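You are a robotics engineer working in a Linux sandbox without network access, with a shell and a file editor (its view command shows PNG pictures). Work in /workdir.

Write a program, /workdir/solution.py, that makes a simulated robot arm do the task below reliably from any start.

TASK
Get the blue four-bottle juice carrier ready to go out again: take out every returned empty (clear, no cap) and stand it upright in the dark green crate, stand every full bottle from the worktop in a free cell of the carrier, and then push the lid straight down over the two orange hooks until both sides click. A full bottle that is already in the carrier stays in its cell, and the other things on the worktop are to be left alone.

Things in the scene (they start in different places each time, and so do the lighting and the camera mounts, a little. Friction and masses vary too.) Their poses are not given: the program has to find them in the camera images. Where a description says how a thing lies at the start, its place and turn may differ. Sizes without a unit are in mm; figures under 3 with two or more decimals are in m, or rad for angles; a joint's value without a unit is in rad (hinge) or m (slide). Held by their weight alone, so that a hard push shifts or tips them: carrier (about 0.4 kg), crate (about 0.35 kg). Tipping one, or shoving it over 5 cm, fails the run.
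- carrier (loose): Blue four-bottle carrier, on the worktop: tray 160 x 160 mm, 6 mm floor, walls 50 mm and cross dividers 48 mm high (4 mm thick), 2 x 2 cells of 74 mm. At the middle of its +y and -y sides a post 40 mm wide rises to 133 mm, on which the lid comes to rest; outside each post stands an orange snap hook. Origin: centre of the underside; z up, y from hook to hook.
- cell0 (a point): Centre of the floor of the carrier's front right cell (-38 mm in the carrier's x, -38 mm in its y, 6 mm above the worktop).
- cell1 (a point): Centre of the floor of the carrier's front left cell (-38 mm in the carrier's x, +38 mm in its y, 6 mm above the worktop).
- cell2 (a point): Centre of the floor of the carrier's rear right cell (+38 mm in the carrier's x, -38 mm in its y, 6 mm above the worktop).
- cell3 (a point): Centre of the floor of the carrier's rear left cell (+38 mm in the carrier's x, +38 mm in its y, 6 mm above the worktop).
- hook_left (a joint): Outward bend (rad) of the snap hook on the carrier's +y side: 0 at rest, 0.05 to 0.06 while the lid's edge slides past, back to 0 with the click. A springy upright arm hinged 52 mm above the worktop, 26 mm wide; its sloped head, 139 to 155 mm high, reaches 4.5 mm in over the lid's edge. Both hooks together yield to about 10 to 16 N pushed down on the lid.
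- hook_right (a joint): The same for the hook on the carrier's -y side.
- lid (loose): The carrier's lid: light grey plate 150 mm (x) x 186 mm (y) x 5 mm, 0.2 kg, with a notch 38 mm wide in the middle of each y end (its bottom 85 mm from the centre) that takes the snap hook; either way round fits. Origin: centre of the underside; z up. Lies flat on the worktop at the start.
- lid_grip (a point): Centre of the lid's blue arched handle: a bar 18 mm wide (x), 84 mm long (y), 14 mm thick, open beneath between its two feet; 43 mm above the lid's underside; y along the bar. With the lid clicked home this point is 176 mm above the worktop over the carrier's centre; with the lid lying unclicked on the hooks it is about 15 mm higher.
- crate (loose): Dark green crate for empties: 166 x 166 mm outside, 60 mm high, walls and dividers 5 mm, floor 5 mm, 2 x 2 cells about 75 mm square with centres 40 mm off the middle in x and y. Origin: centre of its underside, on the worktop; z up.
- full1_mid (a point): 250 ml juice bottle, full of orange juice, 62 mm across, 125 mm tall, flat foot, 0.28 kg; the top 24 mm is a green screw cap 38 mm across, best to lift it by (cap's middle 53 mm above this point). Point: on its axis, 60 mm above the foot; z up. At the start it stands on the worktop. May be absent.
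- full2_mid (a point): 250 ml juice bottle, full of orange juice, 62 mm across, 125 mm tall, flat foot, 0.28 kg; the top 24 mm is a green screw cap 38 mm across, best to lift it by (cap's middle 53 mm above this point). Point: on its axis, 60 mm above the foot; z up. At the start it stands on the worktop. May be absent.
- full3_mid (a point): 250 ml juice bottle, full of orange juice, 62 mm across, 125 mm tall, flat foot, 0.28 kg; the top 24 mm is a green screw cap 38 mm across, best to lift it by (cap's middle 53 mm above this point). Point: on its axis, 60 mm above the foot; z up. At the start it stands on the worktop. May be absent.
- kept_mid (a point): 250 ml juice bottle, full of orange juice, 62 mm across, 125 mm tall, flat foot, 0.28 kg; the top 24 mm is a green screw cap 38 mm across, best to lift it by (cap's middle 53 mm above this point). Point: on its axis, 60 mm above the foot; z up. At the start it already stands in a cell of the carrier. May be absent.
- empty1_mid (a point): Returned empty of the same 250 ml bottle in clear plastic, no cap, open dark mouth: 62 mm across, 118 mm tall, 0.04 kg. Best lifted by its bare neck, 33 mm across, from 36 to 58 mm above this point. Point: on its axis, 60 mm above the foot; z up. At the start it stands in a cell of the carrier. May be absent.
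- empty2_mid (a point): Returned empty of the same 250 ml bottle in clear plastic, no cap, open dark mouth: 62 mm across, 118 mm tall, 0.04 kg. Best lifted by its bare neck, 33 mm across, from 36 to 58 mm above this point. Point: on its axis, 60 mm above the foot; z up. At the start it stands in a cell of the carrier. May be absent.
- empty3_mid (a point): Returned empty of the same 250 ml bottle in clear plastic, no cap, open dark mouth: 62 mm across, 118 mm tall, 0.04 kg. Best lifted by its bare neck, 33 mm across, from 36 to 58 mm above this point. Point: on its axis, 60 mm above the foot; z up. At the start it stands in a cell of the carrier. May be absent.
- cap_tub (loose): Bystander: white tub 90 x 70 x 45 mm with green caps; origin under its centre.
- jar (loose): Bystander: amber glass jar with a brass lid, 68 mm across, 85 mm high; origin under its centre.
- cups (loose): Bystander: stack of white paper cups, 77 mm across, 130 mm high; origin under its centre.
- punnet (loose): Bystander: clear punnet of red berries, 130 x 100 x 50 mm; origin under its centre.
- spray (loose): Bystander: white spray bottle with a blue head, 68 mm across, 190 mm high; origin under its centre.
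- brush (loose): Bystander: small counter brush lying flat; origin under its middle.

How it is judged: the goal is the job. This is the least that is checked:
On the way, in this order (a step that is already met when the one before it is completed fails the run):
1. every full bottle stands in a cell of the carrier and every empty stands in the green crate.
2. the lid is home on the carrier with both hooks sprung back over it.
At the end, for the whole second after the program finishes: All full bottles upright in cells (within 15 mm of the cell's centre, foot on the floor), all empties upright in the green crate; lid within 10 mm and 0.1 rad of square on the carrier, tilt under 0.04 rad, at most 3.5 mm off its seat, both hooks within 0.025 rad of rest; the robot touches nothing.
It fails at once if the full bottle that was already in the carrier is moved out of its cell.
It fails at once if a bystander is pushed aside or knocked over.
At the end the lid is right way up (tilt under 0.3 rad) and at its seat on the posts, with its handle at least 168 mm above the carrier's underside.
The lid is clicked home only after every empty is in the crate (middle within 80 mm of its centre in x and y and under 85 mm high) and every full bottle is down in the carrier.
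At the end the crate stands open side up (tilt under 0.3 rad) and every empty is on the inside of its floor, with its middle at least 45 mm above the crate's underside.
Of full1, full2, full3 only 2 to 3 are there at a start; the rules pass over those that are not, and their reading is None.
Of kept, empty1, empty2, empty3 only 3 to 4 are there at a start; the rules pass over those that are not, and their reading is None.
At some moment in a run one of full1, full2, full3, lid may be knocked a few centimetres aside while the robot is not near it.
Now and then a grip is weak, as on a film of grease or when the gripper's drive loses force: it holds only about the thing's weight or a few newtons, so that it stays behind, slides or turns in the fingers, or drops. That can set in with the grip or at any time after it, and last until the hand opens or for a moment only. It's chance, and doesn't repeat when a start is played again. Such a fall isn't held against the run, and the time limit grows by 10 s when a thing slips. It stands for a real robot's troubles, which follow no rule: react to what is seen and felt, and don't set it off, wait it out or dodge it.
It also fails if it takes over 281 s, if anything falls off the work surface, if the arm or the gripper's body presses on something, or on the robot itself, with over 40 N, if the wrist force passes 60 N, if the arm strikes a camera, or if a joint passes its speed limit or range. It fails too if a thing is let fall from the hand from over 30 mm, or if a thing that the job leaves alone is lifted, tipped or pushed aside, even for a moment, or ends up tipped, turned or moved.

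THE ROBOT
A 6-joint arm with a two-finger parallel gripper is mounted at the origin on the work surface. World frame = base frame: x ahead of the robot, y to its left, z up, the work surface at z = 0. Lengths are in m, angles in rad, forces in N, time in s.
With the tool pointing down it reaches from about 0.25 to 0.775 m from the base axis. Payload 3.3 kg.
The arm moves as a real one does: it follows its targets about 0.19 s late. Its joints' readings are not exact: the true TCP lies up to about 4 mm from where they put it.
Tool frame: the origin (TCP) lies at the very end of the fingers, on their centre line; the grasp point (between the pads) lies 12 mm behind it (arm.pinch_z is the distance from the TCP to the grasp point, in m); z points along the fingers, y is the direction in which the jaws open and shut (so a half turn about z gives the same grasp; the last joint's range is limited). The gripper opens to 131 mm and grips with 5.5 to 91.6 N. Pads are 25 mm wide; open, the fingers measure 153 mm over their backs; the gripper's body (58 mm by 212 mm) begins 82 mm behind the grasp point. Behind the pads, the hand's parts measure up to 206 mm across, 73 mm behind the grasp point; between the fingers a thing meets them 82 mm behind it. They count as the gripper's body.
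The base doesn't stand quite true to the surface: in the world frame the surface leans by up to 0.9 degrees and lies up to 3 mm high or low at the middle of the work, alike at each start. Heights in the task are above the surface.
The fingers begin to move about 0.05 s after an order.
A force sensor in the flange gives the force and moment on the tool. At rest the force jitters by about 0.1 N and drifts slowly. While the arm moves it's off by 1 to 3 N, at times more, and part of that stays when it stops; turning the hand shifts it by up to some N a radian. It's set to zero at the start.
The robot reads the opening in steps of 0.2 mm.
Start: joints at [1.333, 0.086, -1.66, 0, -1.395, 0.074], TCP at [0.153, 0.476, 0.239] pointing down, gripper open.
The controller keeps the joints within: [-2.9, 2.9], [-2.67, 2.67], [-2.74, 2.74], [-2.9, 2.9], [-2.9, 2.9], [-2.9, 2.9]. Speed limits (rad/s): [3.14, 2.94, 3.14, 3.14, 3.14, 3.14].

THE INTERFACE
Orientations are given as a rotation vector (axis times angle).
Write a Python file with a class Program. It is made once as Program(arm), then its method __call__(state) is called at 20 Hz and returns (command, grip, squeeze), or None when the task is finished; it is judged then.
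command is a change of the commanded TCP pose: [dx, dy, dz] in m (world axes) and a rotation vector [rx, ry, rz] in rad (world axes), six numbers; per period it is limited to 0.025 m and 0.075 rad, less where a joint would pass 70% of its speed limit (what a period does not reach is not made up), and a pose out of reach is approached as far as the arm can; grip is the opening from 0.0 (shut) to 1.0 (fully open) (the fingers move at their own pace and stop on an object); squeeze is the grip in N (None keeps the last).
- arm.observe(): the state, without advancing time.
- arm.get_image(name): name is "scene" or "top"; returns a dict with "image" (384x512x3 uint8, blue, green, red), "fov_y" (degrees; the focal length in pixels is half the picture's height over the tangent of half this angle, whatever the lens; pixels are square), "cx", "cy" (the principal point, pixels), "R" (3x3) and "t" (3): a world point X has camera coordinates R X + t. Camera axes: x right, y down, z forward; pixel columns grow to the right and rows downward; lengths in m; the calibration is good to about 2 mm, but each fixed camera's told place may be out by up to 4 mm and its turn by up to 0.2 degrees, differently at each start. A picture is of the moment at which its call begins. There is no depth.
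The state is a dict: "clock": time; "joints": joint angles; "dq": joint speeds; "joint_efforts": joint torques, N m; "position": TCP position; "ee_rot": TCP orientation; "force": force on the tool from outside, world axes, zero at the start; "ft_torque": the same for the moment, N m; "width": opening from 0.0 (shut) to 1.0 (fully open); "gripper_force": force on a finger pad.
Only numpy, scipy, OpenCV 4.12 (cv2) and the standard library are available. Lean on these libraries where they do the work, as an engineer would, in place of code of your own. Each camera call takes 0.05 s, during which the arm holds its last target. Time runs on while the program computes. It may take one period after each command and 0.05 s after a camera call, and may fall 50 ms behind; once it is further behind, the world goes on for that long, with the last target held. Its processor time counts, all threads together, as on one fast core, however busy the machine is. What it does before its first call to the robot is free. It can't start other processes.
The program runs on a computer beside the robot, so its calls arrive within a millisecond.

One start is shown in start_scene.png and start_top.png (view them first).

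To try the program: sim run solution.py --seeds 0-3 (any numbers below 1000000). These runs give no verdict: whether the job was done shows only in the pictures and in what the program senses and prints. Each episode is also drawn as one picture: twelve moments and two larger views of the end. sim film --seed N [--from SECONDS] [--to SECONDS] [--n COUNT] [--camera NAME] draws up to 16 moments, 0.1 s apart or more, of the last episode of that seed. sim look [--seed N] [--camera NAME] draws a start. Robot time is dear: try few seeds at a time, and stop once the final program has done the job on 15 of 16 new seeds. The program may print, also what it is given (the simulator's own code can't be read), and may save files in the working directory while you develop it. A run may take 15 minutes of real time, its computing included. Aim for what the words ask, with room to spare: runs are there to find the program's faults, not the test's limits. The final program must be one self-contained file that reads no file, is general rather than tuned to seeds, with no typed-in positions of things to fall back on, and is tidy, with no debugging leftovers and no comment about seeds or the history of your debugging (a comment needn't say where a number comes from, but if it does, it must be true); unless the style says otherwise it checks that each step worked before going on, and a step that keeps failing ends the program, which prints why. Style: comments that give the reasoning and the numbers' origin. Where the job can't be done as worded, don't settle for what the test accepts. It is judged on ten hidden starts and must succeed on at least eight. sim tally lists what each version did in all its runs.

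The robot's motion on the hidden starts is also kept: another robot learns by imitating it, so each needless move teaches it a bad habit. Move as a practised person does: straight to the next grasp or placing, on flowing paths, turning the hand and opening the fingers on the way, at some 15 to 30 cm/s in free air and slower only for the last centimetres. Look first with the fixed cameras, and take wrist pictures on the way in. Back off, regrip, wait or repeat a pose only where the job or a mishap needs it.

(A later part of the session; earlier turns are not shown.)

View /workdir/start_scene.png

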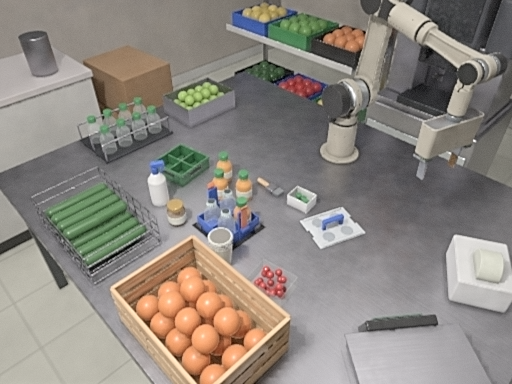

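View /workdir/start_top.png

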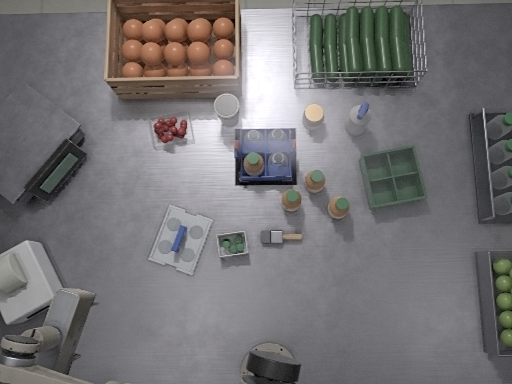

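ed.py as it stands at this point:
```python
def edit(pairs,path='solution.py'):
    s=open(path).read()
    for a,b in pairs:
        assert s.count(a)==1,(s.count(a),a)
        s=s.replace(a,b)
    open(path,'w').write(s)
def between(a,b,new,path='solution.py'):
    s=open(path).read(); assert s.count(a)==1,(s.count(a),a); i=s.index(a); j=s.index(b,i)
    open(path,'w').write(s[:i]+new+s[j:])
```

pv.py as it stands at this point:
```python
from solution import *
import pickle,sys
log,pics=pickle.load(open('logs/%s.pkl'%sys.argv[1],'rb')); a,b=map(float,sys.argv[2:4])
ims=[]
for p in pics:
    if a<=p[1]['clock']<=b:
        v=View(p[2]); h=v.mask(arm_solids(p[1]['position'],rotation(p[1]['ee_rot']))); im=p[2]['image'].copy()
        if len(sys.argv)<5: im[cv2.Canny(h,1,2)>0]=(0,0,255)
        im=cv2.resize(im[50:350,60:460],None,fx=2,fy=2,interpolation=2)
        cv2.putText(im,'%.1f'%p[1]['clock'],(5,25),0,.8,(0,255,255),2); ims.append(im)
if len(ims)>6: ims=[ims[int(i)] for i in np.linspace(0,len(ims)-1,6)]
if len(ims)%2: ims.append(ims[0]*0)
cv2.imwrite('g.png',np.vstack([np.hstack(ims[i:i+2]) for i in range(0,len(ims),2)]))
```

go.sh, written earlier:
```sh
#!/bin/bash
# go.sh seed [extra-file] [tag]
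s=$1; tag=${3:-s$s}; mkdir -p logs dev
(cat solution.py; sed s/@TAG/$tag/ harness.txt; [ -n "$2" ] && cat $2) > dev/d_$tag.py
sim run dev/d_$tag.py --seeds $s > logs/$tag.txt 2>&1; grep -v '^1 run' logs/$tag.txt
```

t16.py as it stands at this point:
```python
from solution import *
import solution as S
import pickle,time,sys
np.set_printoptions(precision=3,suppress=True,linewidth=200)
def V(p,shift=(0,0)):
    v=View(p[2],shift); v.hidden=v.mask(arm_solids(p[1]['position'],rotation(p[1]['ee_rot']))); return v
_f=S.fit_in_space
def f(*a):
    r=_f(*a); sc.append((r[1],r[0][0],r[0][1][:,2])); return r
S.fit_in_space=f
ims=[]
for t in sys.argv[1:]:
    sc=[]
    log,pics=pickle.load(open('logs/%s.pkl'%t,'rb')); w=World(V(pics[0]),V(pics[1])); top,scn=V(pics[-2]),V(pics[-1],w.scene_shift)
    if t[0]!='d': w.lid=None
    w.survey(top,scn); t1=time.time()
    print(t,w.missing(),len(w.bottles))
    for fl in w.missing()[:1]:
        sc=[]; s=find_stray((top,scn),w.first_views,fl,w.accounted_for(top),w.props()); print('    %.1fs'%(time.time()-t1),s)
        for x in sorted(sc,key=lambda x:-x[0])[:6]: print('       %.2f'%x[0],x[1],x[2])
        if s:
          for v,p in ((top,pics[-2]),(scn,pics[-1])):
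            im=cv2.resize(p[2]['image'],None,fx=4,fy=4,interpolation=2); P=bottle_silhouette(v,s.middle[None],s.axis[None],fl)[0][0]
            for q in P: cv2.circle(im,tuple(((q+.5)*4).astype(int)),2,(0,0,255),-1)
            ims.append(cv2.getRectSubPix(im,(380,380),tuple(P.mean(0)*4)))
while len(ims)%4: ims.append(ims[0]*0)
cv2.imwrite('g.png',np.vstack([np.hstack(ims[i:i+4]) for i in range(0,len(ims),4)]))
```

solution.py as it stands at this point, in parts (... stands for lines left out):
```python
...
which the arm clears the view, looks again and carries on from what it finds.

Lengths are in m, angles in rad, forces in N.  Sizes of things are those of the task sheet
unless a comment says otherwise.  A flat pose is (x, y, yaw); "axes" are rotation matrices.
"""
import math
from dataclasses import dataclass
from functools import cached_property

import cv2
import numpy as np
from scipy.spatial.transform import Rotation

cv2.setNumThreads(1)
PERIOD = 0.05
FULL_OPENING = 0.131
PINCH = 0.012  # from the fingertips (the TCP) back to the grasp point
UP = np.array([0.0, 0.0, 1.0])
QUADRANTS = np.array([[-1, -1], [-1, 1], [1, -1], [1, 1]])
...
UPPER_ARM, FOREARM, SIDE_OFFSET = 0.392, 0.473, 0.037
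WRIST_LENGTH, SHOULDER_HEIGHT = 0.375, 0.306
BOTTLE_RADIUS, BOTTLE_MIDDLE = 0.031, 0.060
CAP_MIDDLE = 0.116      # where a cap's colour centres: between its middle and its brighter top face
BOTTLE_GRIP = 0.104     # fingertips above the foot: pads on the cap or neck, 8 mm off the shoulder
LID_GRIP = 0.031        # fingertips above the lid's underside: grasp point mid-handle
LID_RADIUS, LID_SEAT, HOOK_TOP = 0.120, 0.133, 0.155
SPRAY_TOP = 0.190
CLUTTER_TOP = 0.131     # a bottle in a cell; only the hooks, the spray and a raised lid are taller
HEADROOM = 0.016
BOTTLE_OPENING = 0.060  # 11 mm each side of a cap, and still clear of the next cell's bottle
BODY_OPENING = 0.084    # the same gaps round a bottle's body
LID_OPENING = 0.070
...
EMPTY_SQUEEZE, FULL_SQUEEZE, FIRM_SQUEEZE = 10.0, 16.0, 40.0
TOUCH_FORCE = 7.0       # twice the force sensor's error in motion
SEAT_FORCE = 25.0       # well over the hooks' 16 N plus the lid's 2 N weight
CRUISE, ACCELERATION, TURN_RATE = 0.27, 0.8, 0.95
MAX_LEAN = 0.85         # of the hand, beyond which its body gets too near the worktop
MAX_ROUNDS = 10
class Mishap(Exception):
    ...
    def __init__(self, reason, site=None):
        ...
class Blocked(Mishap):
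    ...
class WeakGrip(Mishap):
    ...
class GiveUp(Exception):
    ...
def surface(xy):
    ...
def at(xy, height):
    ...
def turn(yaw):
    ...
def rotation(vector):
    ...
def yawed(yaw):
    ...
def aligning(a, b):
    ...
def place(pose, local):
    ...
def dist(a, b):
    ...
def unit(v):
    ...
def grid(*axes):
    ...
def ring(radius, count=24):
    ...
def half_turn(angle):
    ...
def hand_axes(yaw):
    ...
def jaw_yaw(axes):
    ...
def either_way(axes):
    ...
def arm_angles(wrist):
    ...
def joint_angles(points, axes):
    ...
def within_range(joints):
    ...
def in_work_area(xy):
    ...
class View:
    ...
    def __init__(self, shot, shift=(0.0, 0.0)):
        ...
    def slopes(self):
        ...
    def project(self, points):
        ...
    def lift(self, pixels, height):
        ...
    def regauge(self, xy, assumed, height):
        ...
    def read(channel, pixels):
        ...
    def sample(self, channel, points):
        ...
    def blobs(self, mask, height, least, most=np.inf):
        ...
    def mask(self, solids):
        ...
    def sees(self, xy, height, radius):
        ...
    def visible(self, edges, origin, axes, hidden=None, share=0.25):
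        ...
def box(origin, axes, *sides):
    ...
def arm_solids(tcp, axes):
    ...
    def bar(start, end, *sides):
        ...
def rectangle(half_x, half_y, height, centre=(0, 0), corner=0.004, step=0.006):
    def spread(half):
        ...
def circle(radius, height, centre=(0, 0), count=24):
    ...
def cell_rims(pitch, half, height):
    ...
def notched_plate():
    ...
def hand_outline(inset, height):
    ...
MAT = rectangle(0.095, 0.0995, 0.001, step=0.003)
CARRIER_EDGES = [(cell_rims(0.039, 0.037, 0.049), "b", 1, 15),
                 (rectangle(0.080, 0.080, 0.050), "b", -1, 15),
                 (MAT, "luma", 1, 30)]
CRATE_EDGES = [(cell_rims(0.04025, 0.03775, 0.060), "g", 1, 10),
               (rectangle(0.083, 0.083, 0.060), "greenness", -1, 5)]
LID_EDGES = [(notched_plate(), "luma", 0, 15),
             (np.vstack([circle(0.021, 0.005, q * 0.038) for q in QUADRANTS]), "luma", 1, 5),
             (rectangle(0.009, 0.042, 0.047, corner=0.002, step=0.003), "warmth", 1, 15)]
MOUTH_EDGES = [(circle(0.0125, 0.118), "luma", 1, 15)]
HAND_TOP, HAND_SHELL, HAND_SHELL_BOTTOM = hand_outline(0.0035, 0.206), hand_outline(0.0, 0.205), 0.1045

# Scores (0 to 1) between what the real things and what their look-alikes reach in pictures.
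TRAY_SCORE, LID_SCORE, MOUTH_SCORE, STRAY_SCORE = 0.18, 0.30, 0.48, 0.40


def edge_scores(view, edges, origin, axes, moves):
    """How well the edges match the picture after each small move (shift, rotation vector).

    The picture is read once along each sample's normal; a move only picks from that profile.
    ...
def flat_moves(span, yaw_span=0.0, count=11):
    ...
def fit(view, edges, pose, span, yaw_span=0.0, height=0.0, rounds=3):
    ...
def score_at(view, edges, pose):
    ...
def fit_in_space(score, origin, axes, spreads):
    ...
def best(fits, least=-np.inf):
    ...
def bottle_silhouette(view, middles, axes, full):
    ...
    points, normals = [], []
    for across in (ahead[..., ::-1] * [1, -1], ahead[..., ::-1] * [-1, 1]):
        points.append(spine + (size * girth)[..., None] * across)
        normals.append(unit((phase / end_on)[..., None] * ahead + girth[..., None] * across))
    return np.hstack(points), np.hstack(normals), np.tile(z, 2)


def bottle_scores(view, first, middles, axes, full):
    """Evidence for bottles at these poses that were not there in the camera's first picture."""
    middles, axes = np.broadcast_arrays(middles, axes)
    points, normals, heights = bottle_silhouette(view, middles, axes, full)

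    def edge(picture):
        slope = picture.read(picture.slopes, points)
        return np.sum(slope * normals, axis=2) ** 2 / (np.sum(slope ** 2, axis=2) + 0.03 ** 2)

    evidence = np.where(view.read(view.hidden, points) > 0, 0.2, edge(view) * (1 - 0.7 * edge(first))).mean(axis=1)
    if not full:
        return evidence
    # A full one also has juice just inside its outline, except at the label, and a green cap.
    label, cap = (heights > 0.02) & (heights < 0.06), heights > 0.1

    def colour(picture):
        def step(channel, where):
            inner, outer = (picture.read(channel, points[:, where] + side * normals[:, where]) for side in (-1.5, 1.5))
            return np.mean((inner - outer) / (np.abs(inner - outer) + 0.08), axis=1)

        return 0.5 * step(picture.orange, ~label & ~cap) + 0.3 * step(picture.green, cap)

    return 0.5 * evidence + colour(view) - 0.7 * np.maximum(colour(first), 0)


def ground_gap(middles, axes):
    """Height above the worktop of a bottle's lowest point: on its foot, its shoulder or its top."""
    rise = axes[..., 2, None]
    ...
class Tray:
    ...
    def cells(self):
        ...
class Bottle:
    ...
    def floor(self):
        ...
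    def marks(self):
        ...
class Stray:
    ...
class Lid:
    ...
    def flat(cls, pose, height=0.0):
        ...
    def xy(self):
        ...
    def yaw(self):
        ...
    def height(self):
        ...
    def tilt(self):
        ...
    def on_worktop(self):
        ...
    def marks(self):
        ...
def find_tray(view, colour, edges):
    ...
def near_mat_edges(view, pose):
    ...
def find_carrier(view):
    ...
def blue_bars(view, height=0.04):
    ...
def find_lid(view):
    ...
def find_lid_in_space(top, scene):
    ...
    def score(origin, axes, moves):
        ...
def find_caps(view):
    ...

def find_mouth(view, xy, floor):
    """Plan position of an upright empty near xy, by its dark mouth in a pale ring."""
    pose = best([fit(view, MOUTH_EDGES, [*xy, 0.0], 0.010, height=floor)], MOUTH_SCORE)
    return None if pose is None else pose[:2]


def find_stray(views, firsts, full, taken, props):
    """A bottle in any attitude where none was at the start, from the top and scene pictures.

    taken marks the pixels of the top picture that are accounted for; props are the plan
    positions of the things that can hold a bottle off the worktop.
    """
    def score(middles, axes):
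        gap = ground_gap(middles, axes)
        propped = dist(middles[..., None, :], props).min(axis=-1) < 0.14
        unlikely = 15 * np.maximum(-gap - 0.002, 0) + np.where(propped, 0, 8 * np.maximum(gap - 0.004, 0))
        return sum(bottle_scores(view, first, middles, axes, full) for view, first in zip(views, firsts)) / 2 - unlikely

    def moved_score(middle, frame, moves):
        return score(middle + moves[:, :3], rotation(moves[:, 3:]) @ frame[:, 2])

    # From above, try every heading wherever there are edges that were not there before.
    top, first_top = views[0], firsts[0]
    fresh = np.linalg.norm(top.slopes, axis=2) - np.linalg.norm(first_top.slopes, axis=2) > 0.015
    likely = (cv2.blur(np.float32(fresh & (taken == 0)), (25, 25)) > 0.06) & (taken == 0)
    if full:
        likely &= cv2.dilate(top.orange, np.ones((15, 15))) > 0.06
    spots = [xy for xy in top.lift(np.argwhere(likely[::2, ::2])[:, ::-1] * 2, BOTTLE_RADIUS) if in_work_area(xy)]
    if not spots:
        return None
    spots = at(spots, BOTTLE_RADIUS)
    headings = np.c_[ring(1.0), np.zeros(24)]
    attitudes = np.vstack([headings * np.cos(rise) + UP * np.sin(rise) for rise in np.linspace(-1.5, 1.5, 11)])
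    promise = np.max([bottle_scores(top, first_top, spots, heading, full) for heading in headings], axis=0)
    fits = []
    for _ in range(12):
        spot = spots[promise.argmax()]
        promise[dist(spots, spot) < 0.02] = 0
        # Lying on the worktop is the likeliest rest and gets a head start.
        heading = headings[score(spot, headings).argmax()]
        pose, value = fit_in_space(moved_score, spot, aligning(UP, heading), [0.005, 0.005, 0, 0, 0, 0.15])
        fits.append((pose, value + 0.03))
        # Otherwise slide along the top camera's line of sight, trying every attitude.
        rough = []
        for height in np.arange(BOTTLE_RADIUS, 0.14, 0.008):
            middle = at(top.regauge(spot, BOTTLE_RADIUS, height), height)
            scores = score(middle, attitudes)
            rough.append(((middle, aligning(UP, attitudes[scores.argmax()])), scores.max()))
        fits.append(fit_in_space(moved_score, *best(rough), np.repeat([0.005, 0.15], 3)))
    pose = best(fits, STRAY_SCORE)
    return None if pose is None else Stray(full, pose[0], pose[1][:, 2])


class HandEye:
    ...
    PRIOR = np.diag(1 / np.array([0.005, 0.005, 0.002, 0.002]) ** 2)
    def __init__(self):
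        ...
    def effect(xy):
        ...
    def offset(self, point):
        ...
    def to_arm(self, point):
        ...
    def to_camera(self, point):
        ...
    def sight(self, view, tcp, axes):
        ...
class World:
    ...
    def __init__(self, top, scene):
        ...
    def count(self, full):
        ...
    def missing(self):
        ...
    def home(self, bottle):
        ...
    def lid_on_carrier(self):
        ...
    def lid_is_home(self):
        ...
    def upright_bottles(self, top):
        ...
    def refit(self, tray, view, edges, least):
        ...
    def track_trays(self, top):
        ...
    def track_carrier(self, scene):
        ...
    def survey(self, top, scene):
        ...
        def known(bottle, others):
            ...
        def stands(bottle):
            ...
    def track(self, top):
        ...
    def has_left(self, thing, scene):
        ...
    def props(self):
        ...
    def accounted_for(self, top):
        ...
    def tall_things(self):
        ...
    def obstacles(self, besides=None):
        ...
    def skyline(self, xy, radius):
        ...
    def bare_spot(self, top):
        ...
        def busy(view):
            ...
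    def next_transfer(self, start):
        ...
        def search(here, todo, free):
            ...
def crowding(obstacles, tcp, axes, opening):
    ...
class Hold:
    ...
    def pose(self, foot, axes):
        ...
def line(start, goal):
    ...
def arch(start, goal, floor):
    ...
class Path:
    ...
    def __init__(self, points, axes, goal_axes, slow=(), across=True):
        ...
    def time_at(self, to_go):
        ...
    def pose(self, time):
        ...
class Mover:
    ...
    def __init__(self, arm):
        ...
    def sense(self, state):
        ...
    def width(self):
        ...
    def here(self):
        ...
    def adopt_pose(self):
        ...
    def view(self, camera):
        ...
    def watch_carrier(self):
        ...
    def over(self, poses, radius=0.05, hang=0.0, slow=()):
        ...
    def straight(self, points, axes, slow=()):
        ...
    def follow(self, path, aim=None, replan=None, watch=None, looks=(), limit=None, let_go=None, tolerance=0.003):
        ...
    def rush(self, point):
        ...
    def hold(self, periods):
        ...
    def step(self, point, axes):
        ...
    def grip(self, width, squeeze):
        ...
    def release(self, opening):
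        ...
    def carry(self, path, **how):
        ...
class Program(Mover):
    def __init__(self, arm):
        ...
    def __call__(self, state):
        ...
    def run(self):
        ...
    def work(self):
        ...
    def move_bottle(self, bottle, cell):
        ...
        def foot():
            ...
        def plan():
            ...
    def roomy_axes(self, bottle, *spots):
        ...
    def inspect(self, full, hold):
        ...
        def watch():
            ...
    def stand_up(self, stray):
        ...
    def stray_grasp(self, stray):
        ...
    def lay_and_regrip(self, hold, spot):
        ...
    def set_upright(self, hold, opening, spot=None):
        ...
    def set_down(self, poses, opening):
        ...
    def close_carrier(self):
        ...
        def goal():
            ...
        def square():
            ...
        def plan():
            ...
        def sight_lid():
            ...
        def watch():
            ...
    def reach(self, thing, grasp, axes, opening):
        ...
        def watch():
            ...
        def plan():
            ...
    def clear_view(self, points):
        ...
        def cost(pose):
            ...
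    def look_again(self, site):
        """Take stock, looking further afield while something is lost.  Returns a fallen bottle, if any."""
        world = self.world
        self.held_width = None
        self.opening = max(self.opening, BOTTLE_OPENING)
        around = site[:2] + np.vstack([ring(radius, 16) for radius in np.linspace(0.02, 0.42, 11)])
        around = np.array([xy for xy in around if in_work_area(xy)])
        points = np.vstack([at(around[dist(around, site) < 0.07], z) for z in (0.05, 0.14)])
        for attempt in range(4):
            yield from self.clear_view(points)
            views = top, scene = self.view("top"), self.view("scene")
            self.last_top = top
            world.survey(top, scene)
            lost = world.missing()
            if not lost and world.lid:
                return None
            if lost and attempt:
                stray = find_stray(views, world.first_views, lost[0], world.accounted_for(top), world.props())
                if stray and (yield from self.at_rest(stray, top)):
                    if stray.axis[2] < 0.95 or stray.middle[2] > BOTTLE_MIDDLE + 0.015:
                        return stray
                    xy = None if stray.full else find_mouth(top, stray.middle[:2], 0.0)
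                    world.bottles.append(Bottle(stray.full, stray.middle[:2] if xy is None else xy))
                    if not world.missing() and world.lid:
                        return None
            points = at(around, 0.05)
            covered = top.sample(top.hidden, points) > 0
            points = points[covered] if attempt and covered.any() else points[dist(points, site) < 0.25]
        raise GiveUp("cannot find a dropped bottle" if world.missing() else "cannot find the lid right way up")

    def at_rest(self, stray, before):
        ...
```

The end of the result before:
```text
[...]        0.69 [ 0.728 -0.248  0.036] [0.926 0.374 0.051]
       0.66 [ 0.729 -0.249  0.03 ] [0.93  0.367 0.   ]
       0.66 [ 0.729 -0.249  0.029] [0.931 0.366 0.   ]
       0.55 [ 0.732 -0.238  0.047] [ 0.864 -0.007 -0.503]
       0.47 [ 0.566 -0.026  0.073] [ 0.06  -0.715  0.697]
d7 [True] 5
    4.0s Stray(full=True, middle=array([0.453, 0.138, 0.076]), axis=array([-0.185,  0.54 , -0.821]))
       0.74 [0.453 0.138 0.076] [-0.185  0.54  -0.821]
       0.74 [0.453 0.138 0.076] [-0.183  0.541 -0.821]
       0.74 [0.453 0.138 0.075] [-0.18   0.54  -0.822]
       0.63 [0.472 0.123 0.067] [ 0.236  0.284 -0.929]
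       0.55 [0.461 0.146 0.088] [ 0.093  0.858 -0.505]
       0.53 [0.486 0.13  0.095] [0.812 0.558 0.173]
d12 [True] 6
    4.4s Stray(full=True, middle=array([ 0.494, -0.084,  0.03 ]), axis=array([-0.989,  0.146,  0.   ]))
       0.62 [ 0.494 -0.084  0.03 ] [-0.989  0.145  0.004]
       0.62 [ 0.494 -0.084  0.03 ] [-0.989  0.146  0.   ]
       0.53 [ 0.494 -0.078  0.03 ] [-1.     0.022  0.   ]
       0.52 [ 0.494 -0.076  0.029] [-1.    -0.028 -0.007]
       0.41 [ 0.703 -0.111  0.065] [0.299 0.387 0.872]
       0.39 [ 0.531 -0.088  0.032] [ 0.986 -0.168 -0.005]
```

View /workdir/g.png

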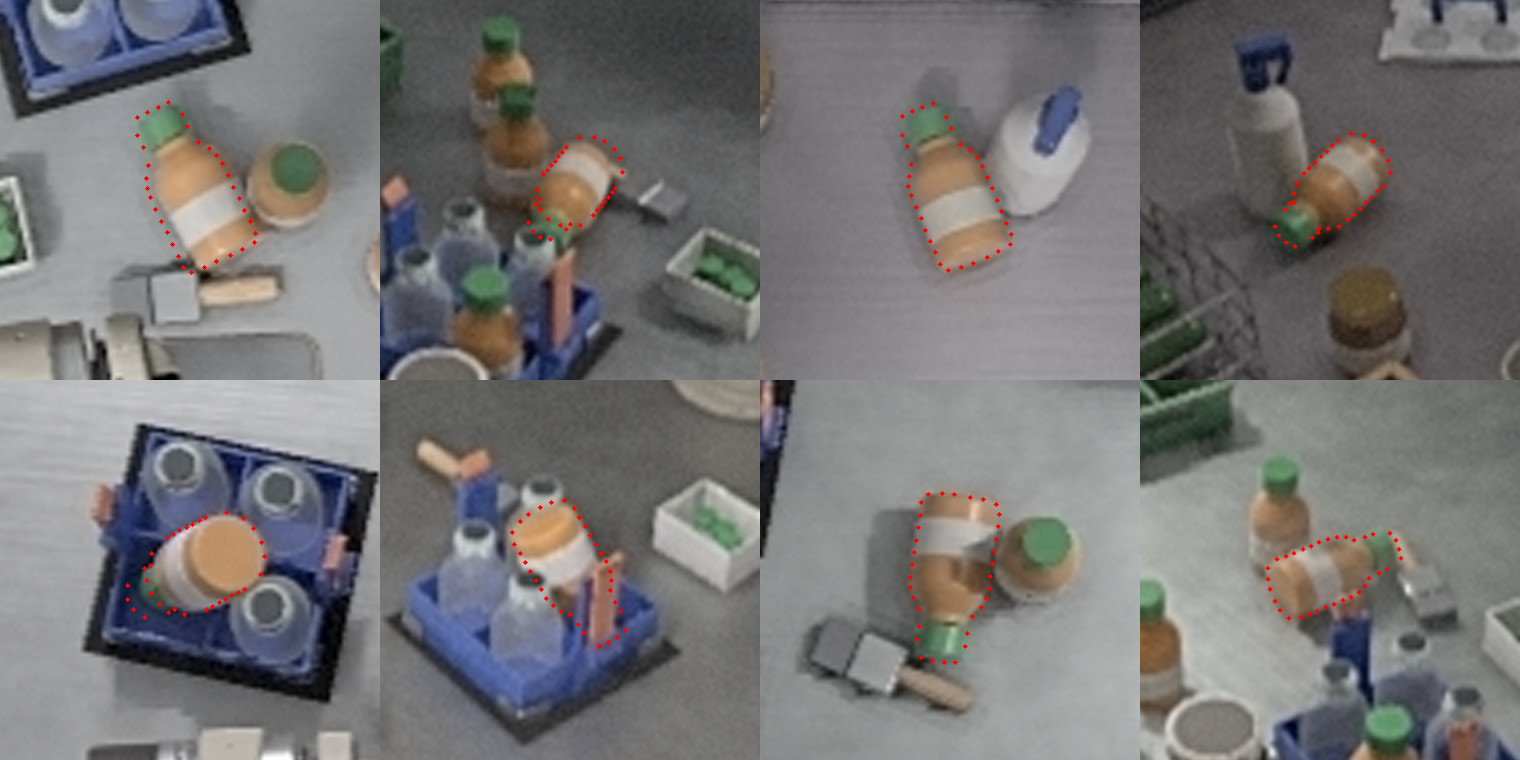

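```bash
cd /workdir && python - <<'E'
from ed import *
edit([('''def bottle_scores(view, first, middles, axes, full):
    """Evidence for bottles at these poses that were not there in the camera's first picture."""''','''def bottle_scores(view, first, middles, axes, full, discount=0.7):
    """Evidence for bottles at these poses, discounting what the camera's first picture had too."""'''),
('(1 - 0.7 * edge(first))','(1 - discount * edge(first))'),
('colour(view) - 0.7 * np','colour(view) - discount * np'),
('LID_SCORE, MOUTH_SCORE, STRAY_SCORE = 0.18, 0.30, 0.48, 0.40','LID_SCORE, MOUTH_SCORE, STRAY_SCORE = 0.18, 0.30, 0.48, 0.54'),
('full, taken, props):','full, taken, props, least):'),
('world.accounted_for(top), world.props())','world.accounted_for(top), world.props(),\n                                   STRAY_SCORE - 0.03 * (attempt - 1))'),
('for attempt in range(4):','for attempt in range(5):'),
('''    pose = best(fits, STRAY_SCORE)
    return None if pose is None else Stray(full, pose[0], pose[1][:, 2])''','''    pose = best(fits, least)
    if pose is None:
        return None
    (middle, frame), _ = fit_in_space(partial(moved_score, discount=0.0), *pose, np.repeat([0.002, 0.04], 3))
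    return Stray(full, middle, frame[:, 2])'''),
('import cached_property','import cached_property, partial'),
])
between('    def score(middles, axes):\n        gap','    # From above, try every','''    def score(middles, axes, discount=0.7):
        evidence = sum(bottle_scores(view, first, middles, axes, full, discount) for view, first in zip(views, firsts)) / 2
        # None is sunk into the worktop, and one that nothing props up either lies or stands on it.
        gap, rise = ground_gap(middles, axes), np.abs(axes[..., 2])
        unsupported = 8 * np.maximum(gap - 0.002, 0) + 0.6 * np.minimum(rise, np.arccos(np.minimum(rise, 1)))
        propped = dist(middles[..., None, :], props).min(axis=-1) < 0.14
        return evidence - 15 * np.maximum(-gap - 0.002, 0) - np.where(propped, 0, unsupported)

    def moved_score(middle, frame, moves, **options):
        return score(middle + moves[:, :3], rotation(moves[:, 3:]) @ frame[:, 2], **options)

''')
E
sed -i 's/w.props())/w.props(),.4)/' t16.py; python t16.py d1 d6 d7 d12 e7 e9 e14 e15| grep -v '^       '
cat > x_drop.txt <<'E'
# drop the N-th carried thing when it has covered FRAC of its way
_N,_FRAC=@N,@F
_carry=Program.carry
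_k=[0]
def _c(s,path,**k):
    _k[0]+=1
    if _k[0]==_N: s.drop=(path.points[-1],dist(path.points[-1],s.target)*(1-_FRAC),path.points[-1,2]+@Z)
    yield from _carry(s,path,**k)
Program.carry=_c
def _post(s,st,r):
    d=getattr(s,'drop',None)
    if d and dist(st['position'],d[0])<d[1]+.003 and st['position'][2]<d[2]:
        s.n=getattr(s,'n',0)+1
        if s.n==1: print('DROP at %.1f'%st['clock'],st['position'].round(3),s.held_width)
        if s.n<=4: return r[0],(s.held_width+.006)/.131,r[2]
        s.drop=None
    return r
_su=Program.stand_up
def _s(s,stray):
    print('%.1f'%s.state['clock'],'stray',stray.full,stray.middle.round(3),stray.axis.round(2)); yield from _su(s,stray)
Program.stand_up=_s
E
cat > drop.sh <<'E'
#!/bin/bash
# drop.sh seed N frac [z]
sed "s/@N/$2/;s/@F/$3/;s/@Z/${4:-1}/" x_drop.txt > dev/x_$1.txt; ./go.sh $1 dev/x_$1.txt r$1 | sed 's/peaks (forces.*limit): //' | grep -v printed:
E
chmod +x drop.sh
```

```text
d1 [True] 6
    4.2s Stray(full=True, middle=array([ 0.439, -0.036,  0.033]), axis=array([0.905, 0.425, 0.   ]))
d6 [True] 5
    4.1s Stray(full=True, middle=array([ 0.728, -0.249,  0.032]), axis=array([0.938, 0.347, 0.007]))
d7 [True] 5
    4.0s Stray(full=True, middle=array([0.453, 0.138, 0.077]), axis=array([-0.186,  0.54 , -0.821]))
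d12 [True] 6
    3.8s Stray(full=True, middle=array([ 0.493, -0.084,  0.029]), axis=array([-0.989,  0.146,  0.   ]))
e7 [False] 3
    3.4s Stray(full=False, middle=array([ 0.382, -0.261,  0.029]), axis=array([ 0.993,  0.12 , -0.   ]))
e9 [False] 4
    3.4s Stray(full=False, middle=array([0.481, 0.378, 0.079]), axis=array([-0.984, -0.178, -0.024]))
e14 [False] 6
    3.1s Stray(full=False, middle=array([0.154, 0.353, 0.033]), axis=array([0.999, 0.032, 0.   ]))
e15 [False] 5
    3.2s Stray(full=False, middle=array([0.563, 0.387, 0.06 ]), axis=array([-0.871,  0.153, -0.466]))
```

```bash
cd /workdir && (./drop.sh 0 1 0.5 > o1 & ./drop.sh 3 2 0.3 > o2 & ./drop.sh 4 1 0.5 >o3 & wait; cat o1 o2 o3)
```

```text
seed 0: ran (21.53 s, 6.63 s of it while the program computed)
  {'wrist_N': 4.43, 'joint_speed': 0.21}
    DROP at 5.5 [ 0.507 -0.147  0.305] 0.033
    5.8 s: it slipped out of the fingers
    giving up: cannot find a dropped bottle
    lid [-181.   288.4] h 0.0 tilt 0.000 yaw -1.143 stock {True: 3, False: 2} eye [ 5.8  1.6 -0.4  3.9] 14
seed 0 drawn, picture: /workdir/pics/film_50_0.png
seed 3: ran (75.93 s, 2.63 s of it while the program computed)
  {'wrist_N': 24.8, 'joint_speed': 0.39}
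    DROP at 11.7 [ 0.654 -0.108  0.28 ] 0.038
    12.1 s: it slipped out of the fingers
    17.2 stray True [ 0.761 -0.16   0.03 ] [ 0.72 -0.69 -0.  ]
    58.4 s: it slipped out of the fingers
    done: the bottles are exchanged and the lid is seen to be home
    lid [ 0.4 -0.8] h 131.8 tilt 0.026 yaw 0.006 stock {True: 4, False: 2} eye [ 2.7 -2.2  0.2  3.8] 33
seed 3 drawn, picture: /workdir/pics/film_49_3.png
seed 4: ran (18.58 s, 5.98 s of it while the program computed)
  {'wrist_N': 3.26, 'joint_speed': 0.22}
    DROP at 5.7 [ 0.549 -0.167  0.302] 0.033
    6.0 s: it slipped out of the fingers
    giving up: cannot find a dropped bottle
    lid [-128.4  354.8] h 0.0 tilt 0.000 yaw -1.239 stock {True: 3, False: 2} eye [-1.2 -0.7 -1.2  1.2] 16
seed 4 drawn, picture: /workdir/pics/film_51_4.png
```

```bash
cd /workdir && python pv.py r0 5.8 30; cp g.png g2.png; python pv.py r4 5.8 30; cp g.png g3.png; sim film --seed 3 --from 11 --to 45 --n 16 --camera scene
```

View /workdir/g2.png

View /workdir/g3.png

View /workdir/pics/part_4_3.png

```text
picture: /workdir/pics/part_4_3.png
```

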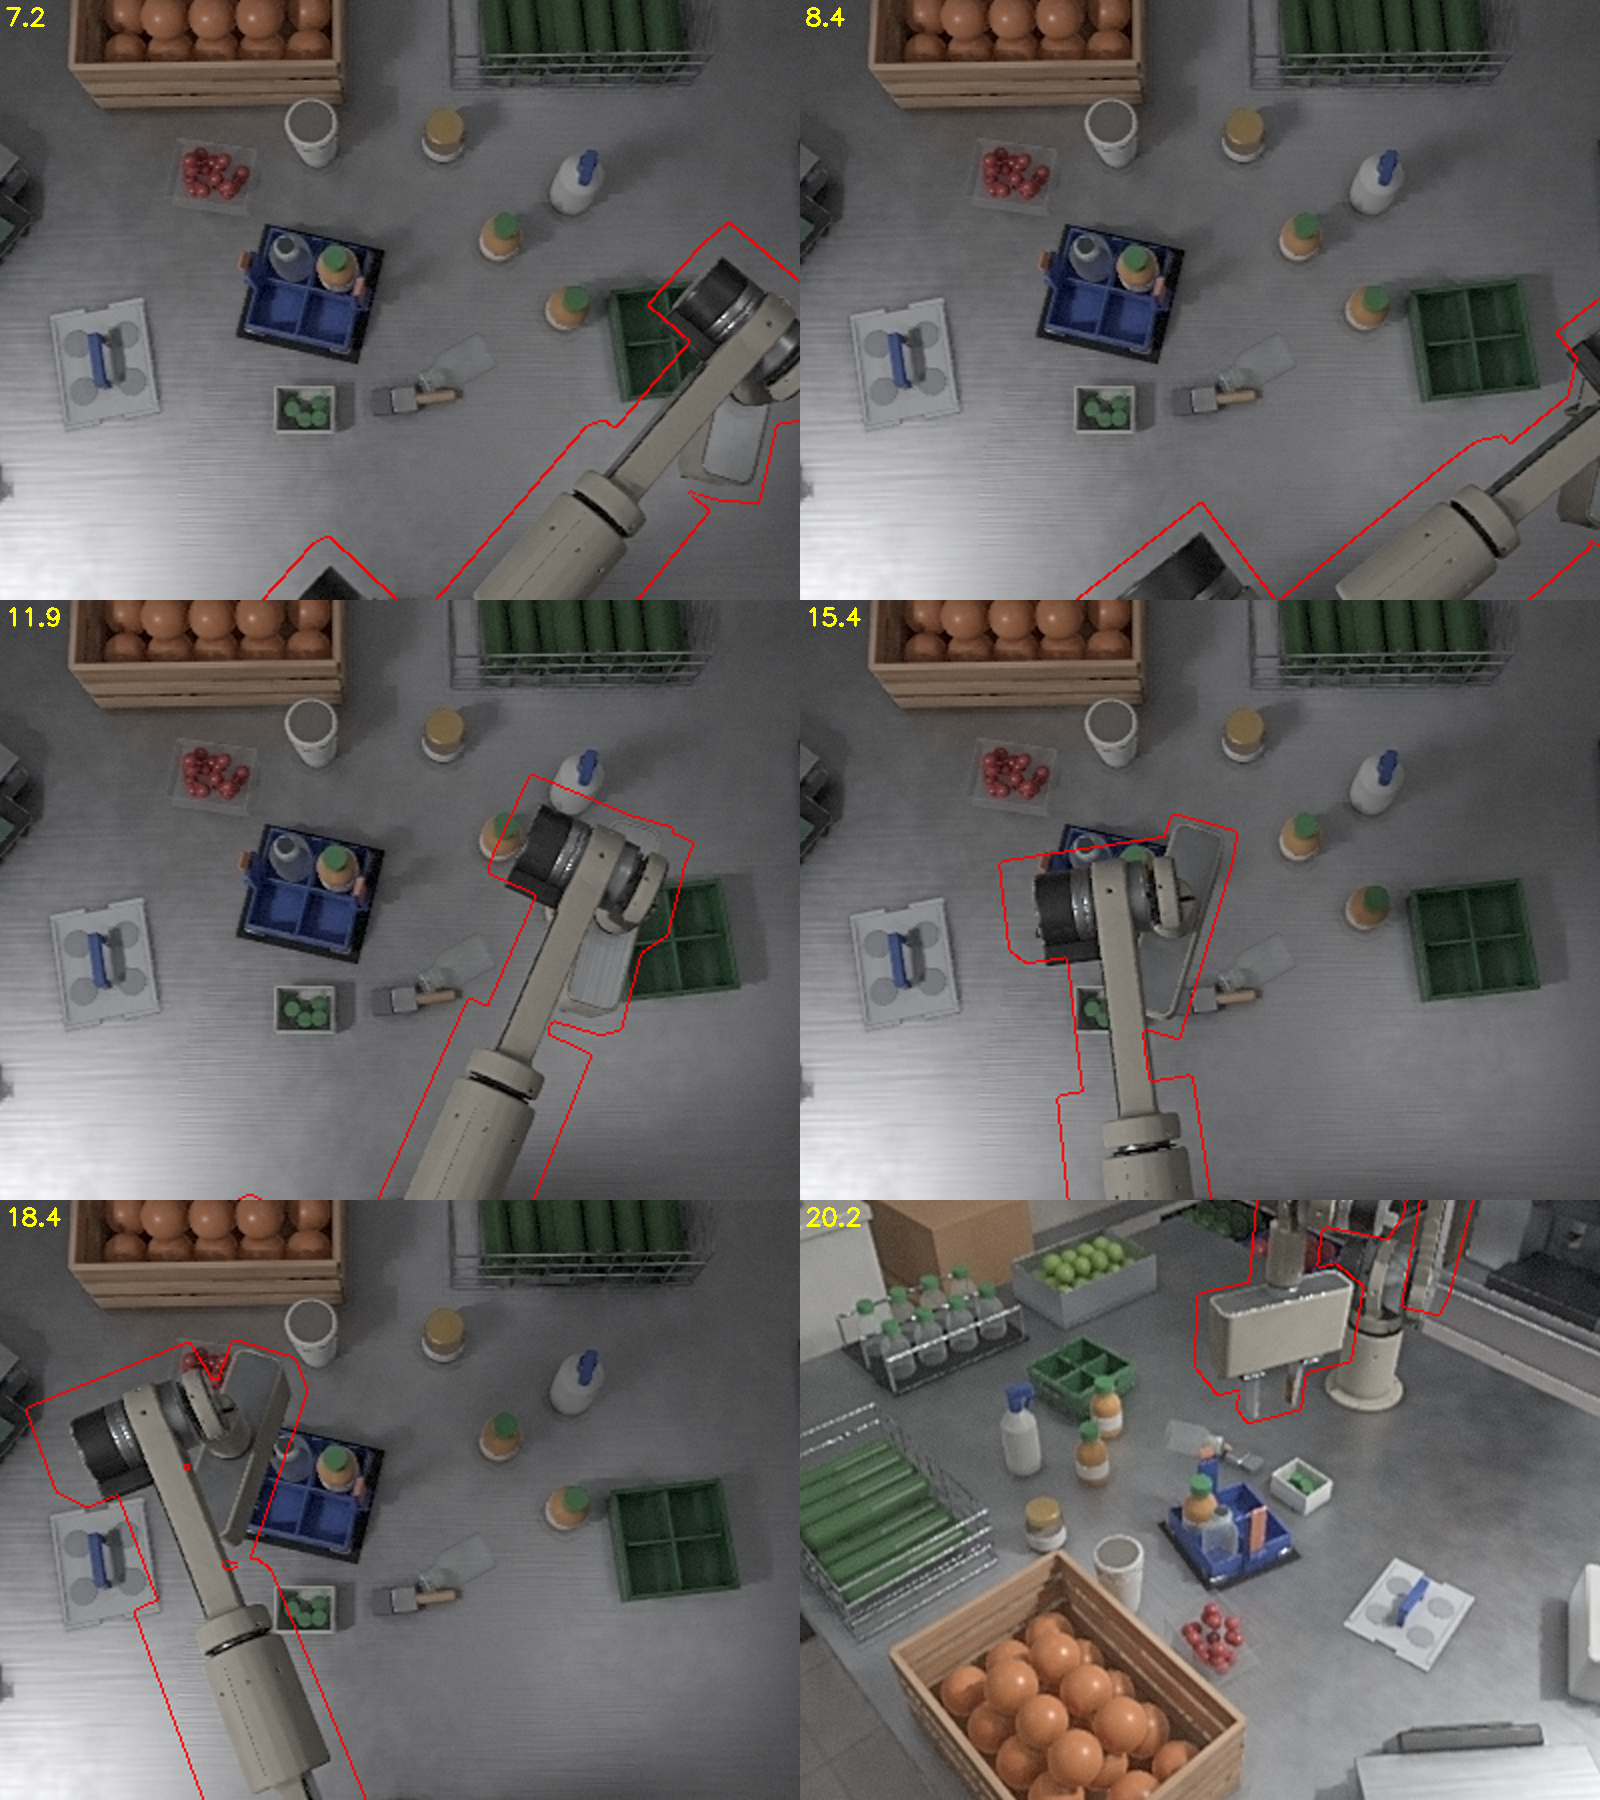

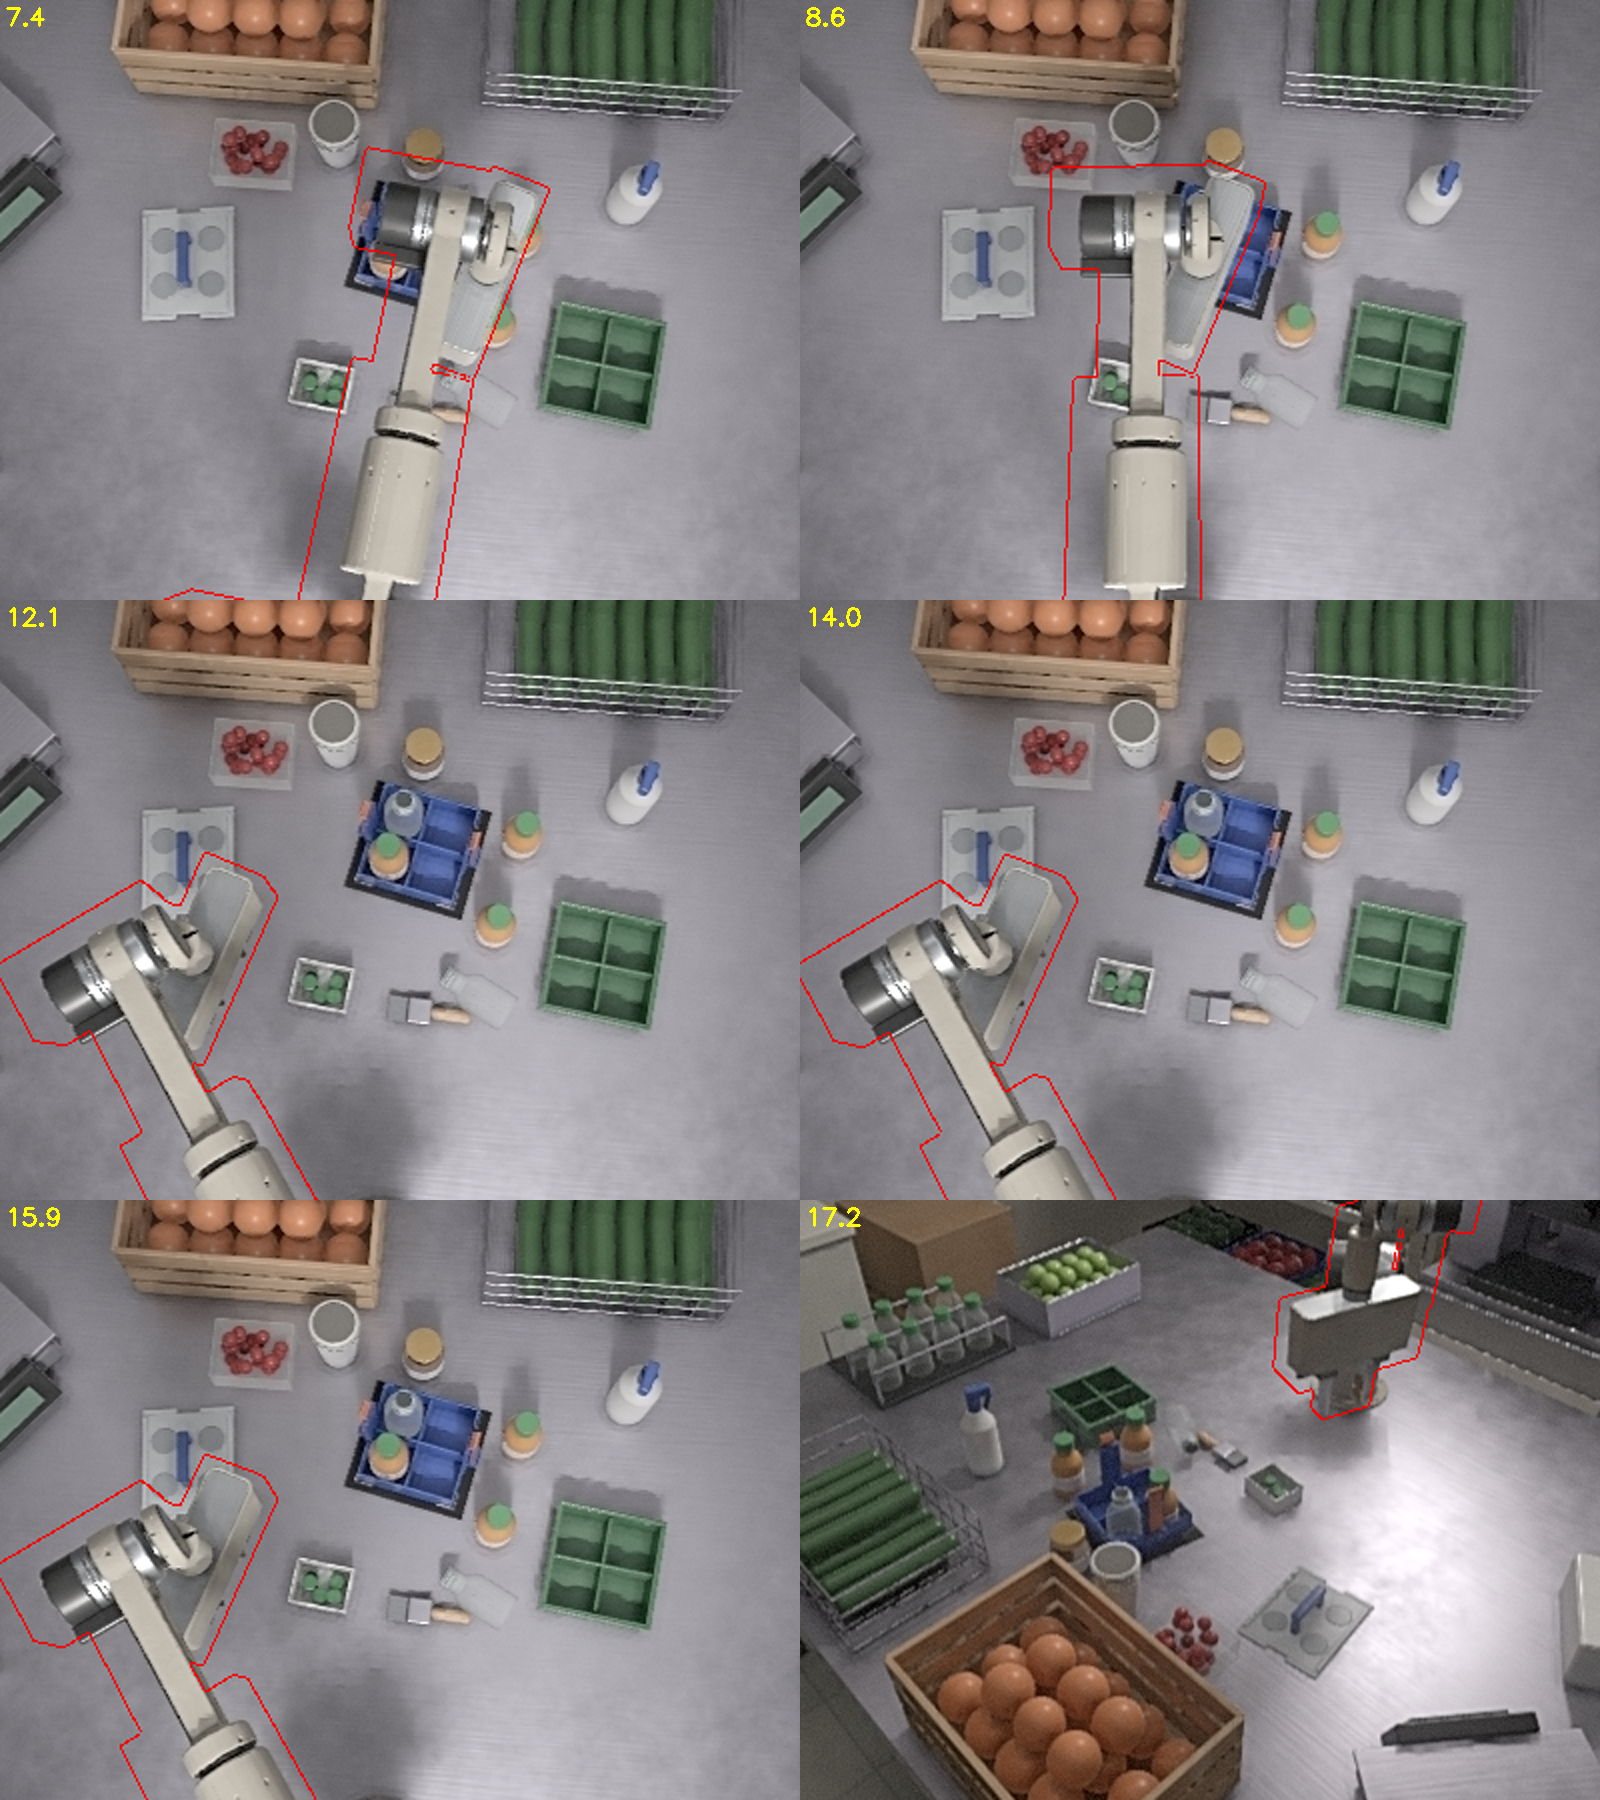

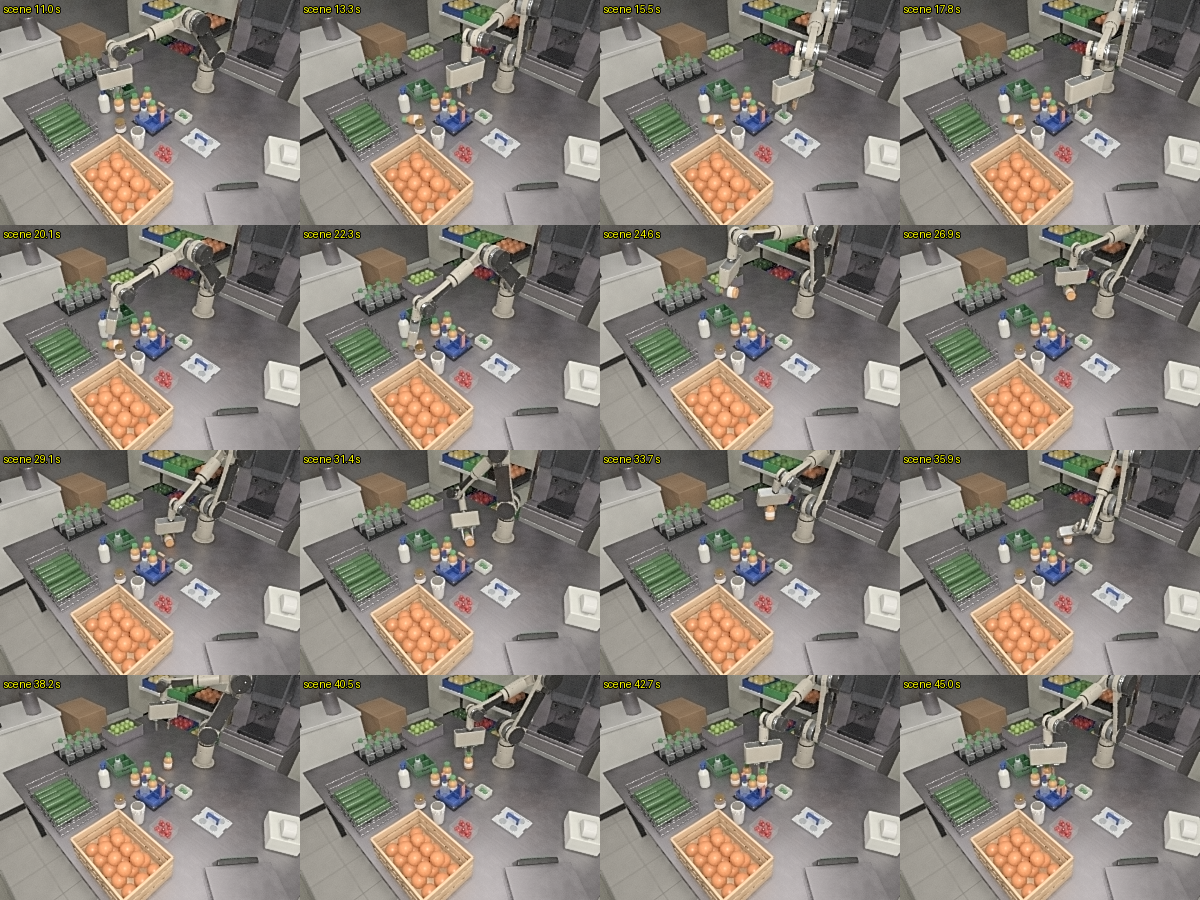

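```bash
cd /workdir && sed -i "s/if t\[0\]!='d'/if t[0]=='e'/" t16.py && python t16.py r0 r4
```

View /workdir/g.png

```text
r0 [False] 4
    3.2s Stray(full=False, middle=array([0.517, 0.083, 0.083]), axis=array([ 0.302, -0.296,  0.906]))
       0.68 [0.517 0.083 0.083] [ 0.302 -0.296  0.906]
       0.44 [0.519 0.081 0.078] [ 0.34  -0.292  0.894]
       0.43 [0.506 0.087 0.064] [-0.439  0.247 -0.864]
       0.43 [0.534 0.138 0.098] [-0.64  -0.062 -0.766]
       0.40 [0.498 0.109 0.059] [-0.467  0.817 -0.339]
       0.38 [0.539 0.075 0.101] [ 0.597 -0.218  0.772]
r4 [False] 4
    3.1s Stray(full=False, middle=array([ 0.591, -0.05 ,  0.072]), axis=array([-0.412, -0.37 , -0.832]))
       0.66 [ 0.591 -0.05   0.072] [-0.412 -0.37  -0.832]
       0.44 [ 0.592 -0.049  0.071] [-0.427 -0.427 -0.797]
       0.40 [ 0.608 -0.032  0.094] [-0.426 -0.435 -0.793]
       0.38 [ 0.625 -0.056  0.113] [-0.085 -0.907 -0.413]
       0.36 [ 0.631 -0.014  0.134] [-0.347 -0.553 -0.757]
       0.36 [ 0.573 -0.039  0.06 ] [-0.201  0.832  0.516]
```

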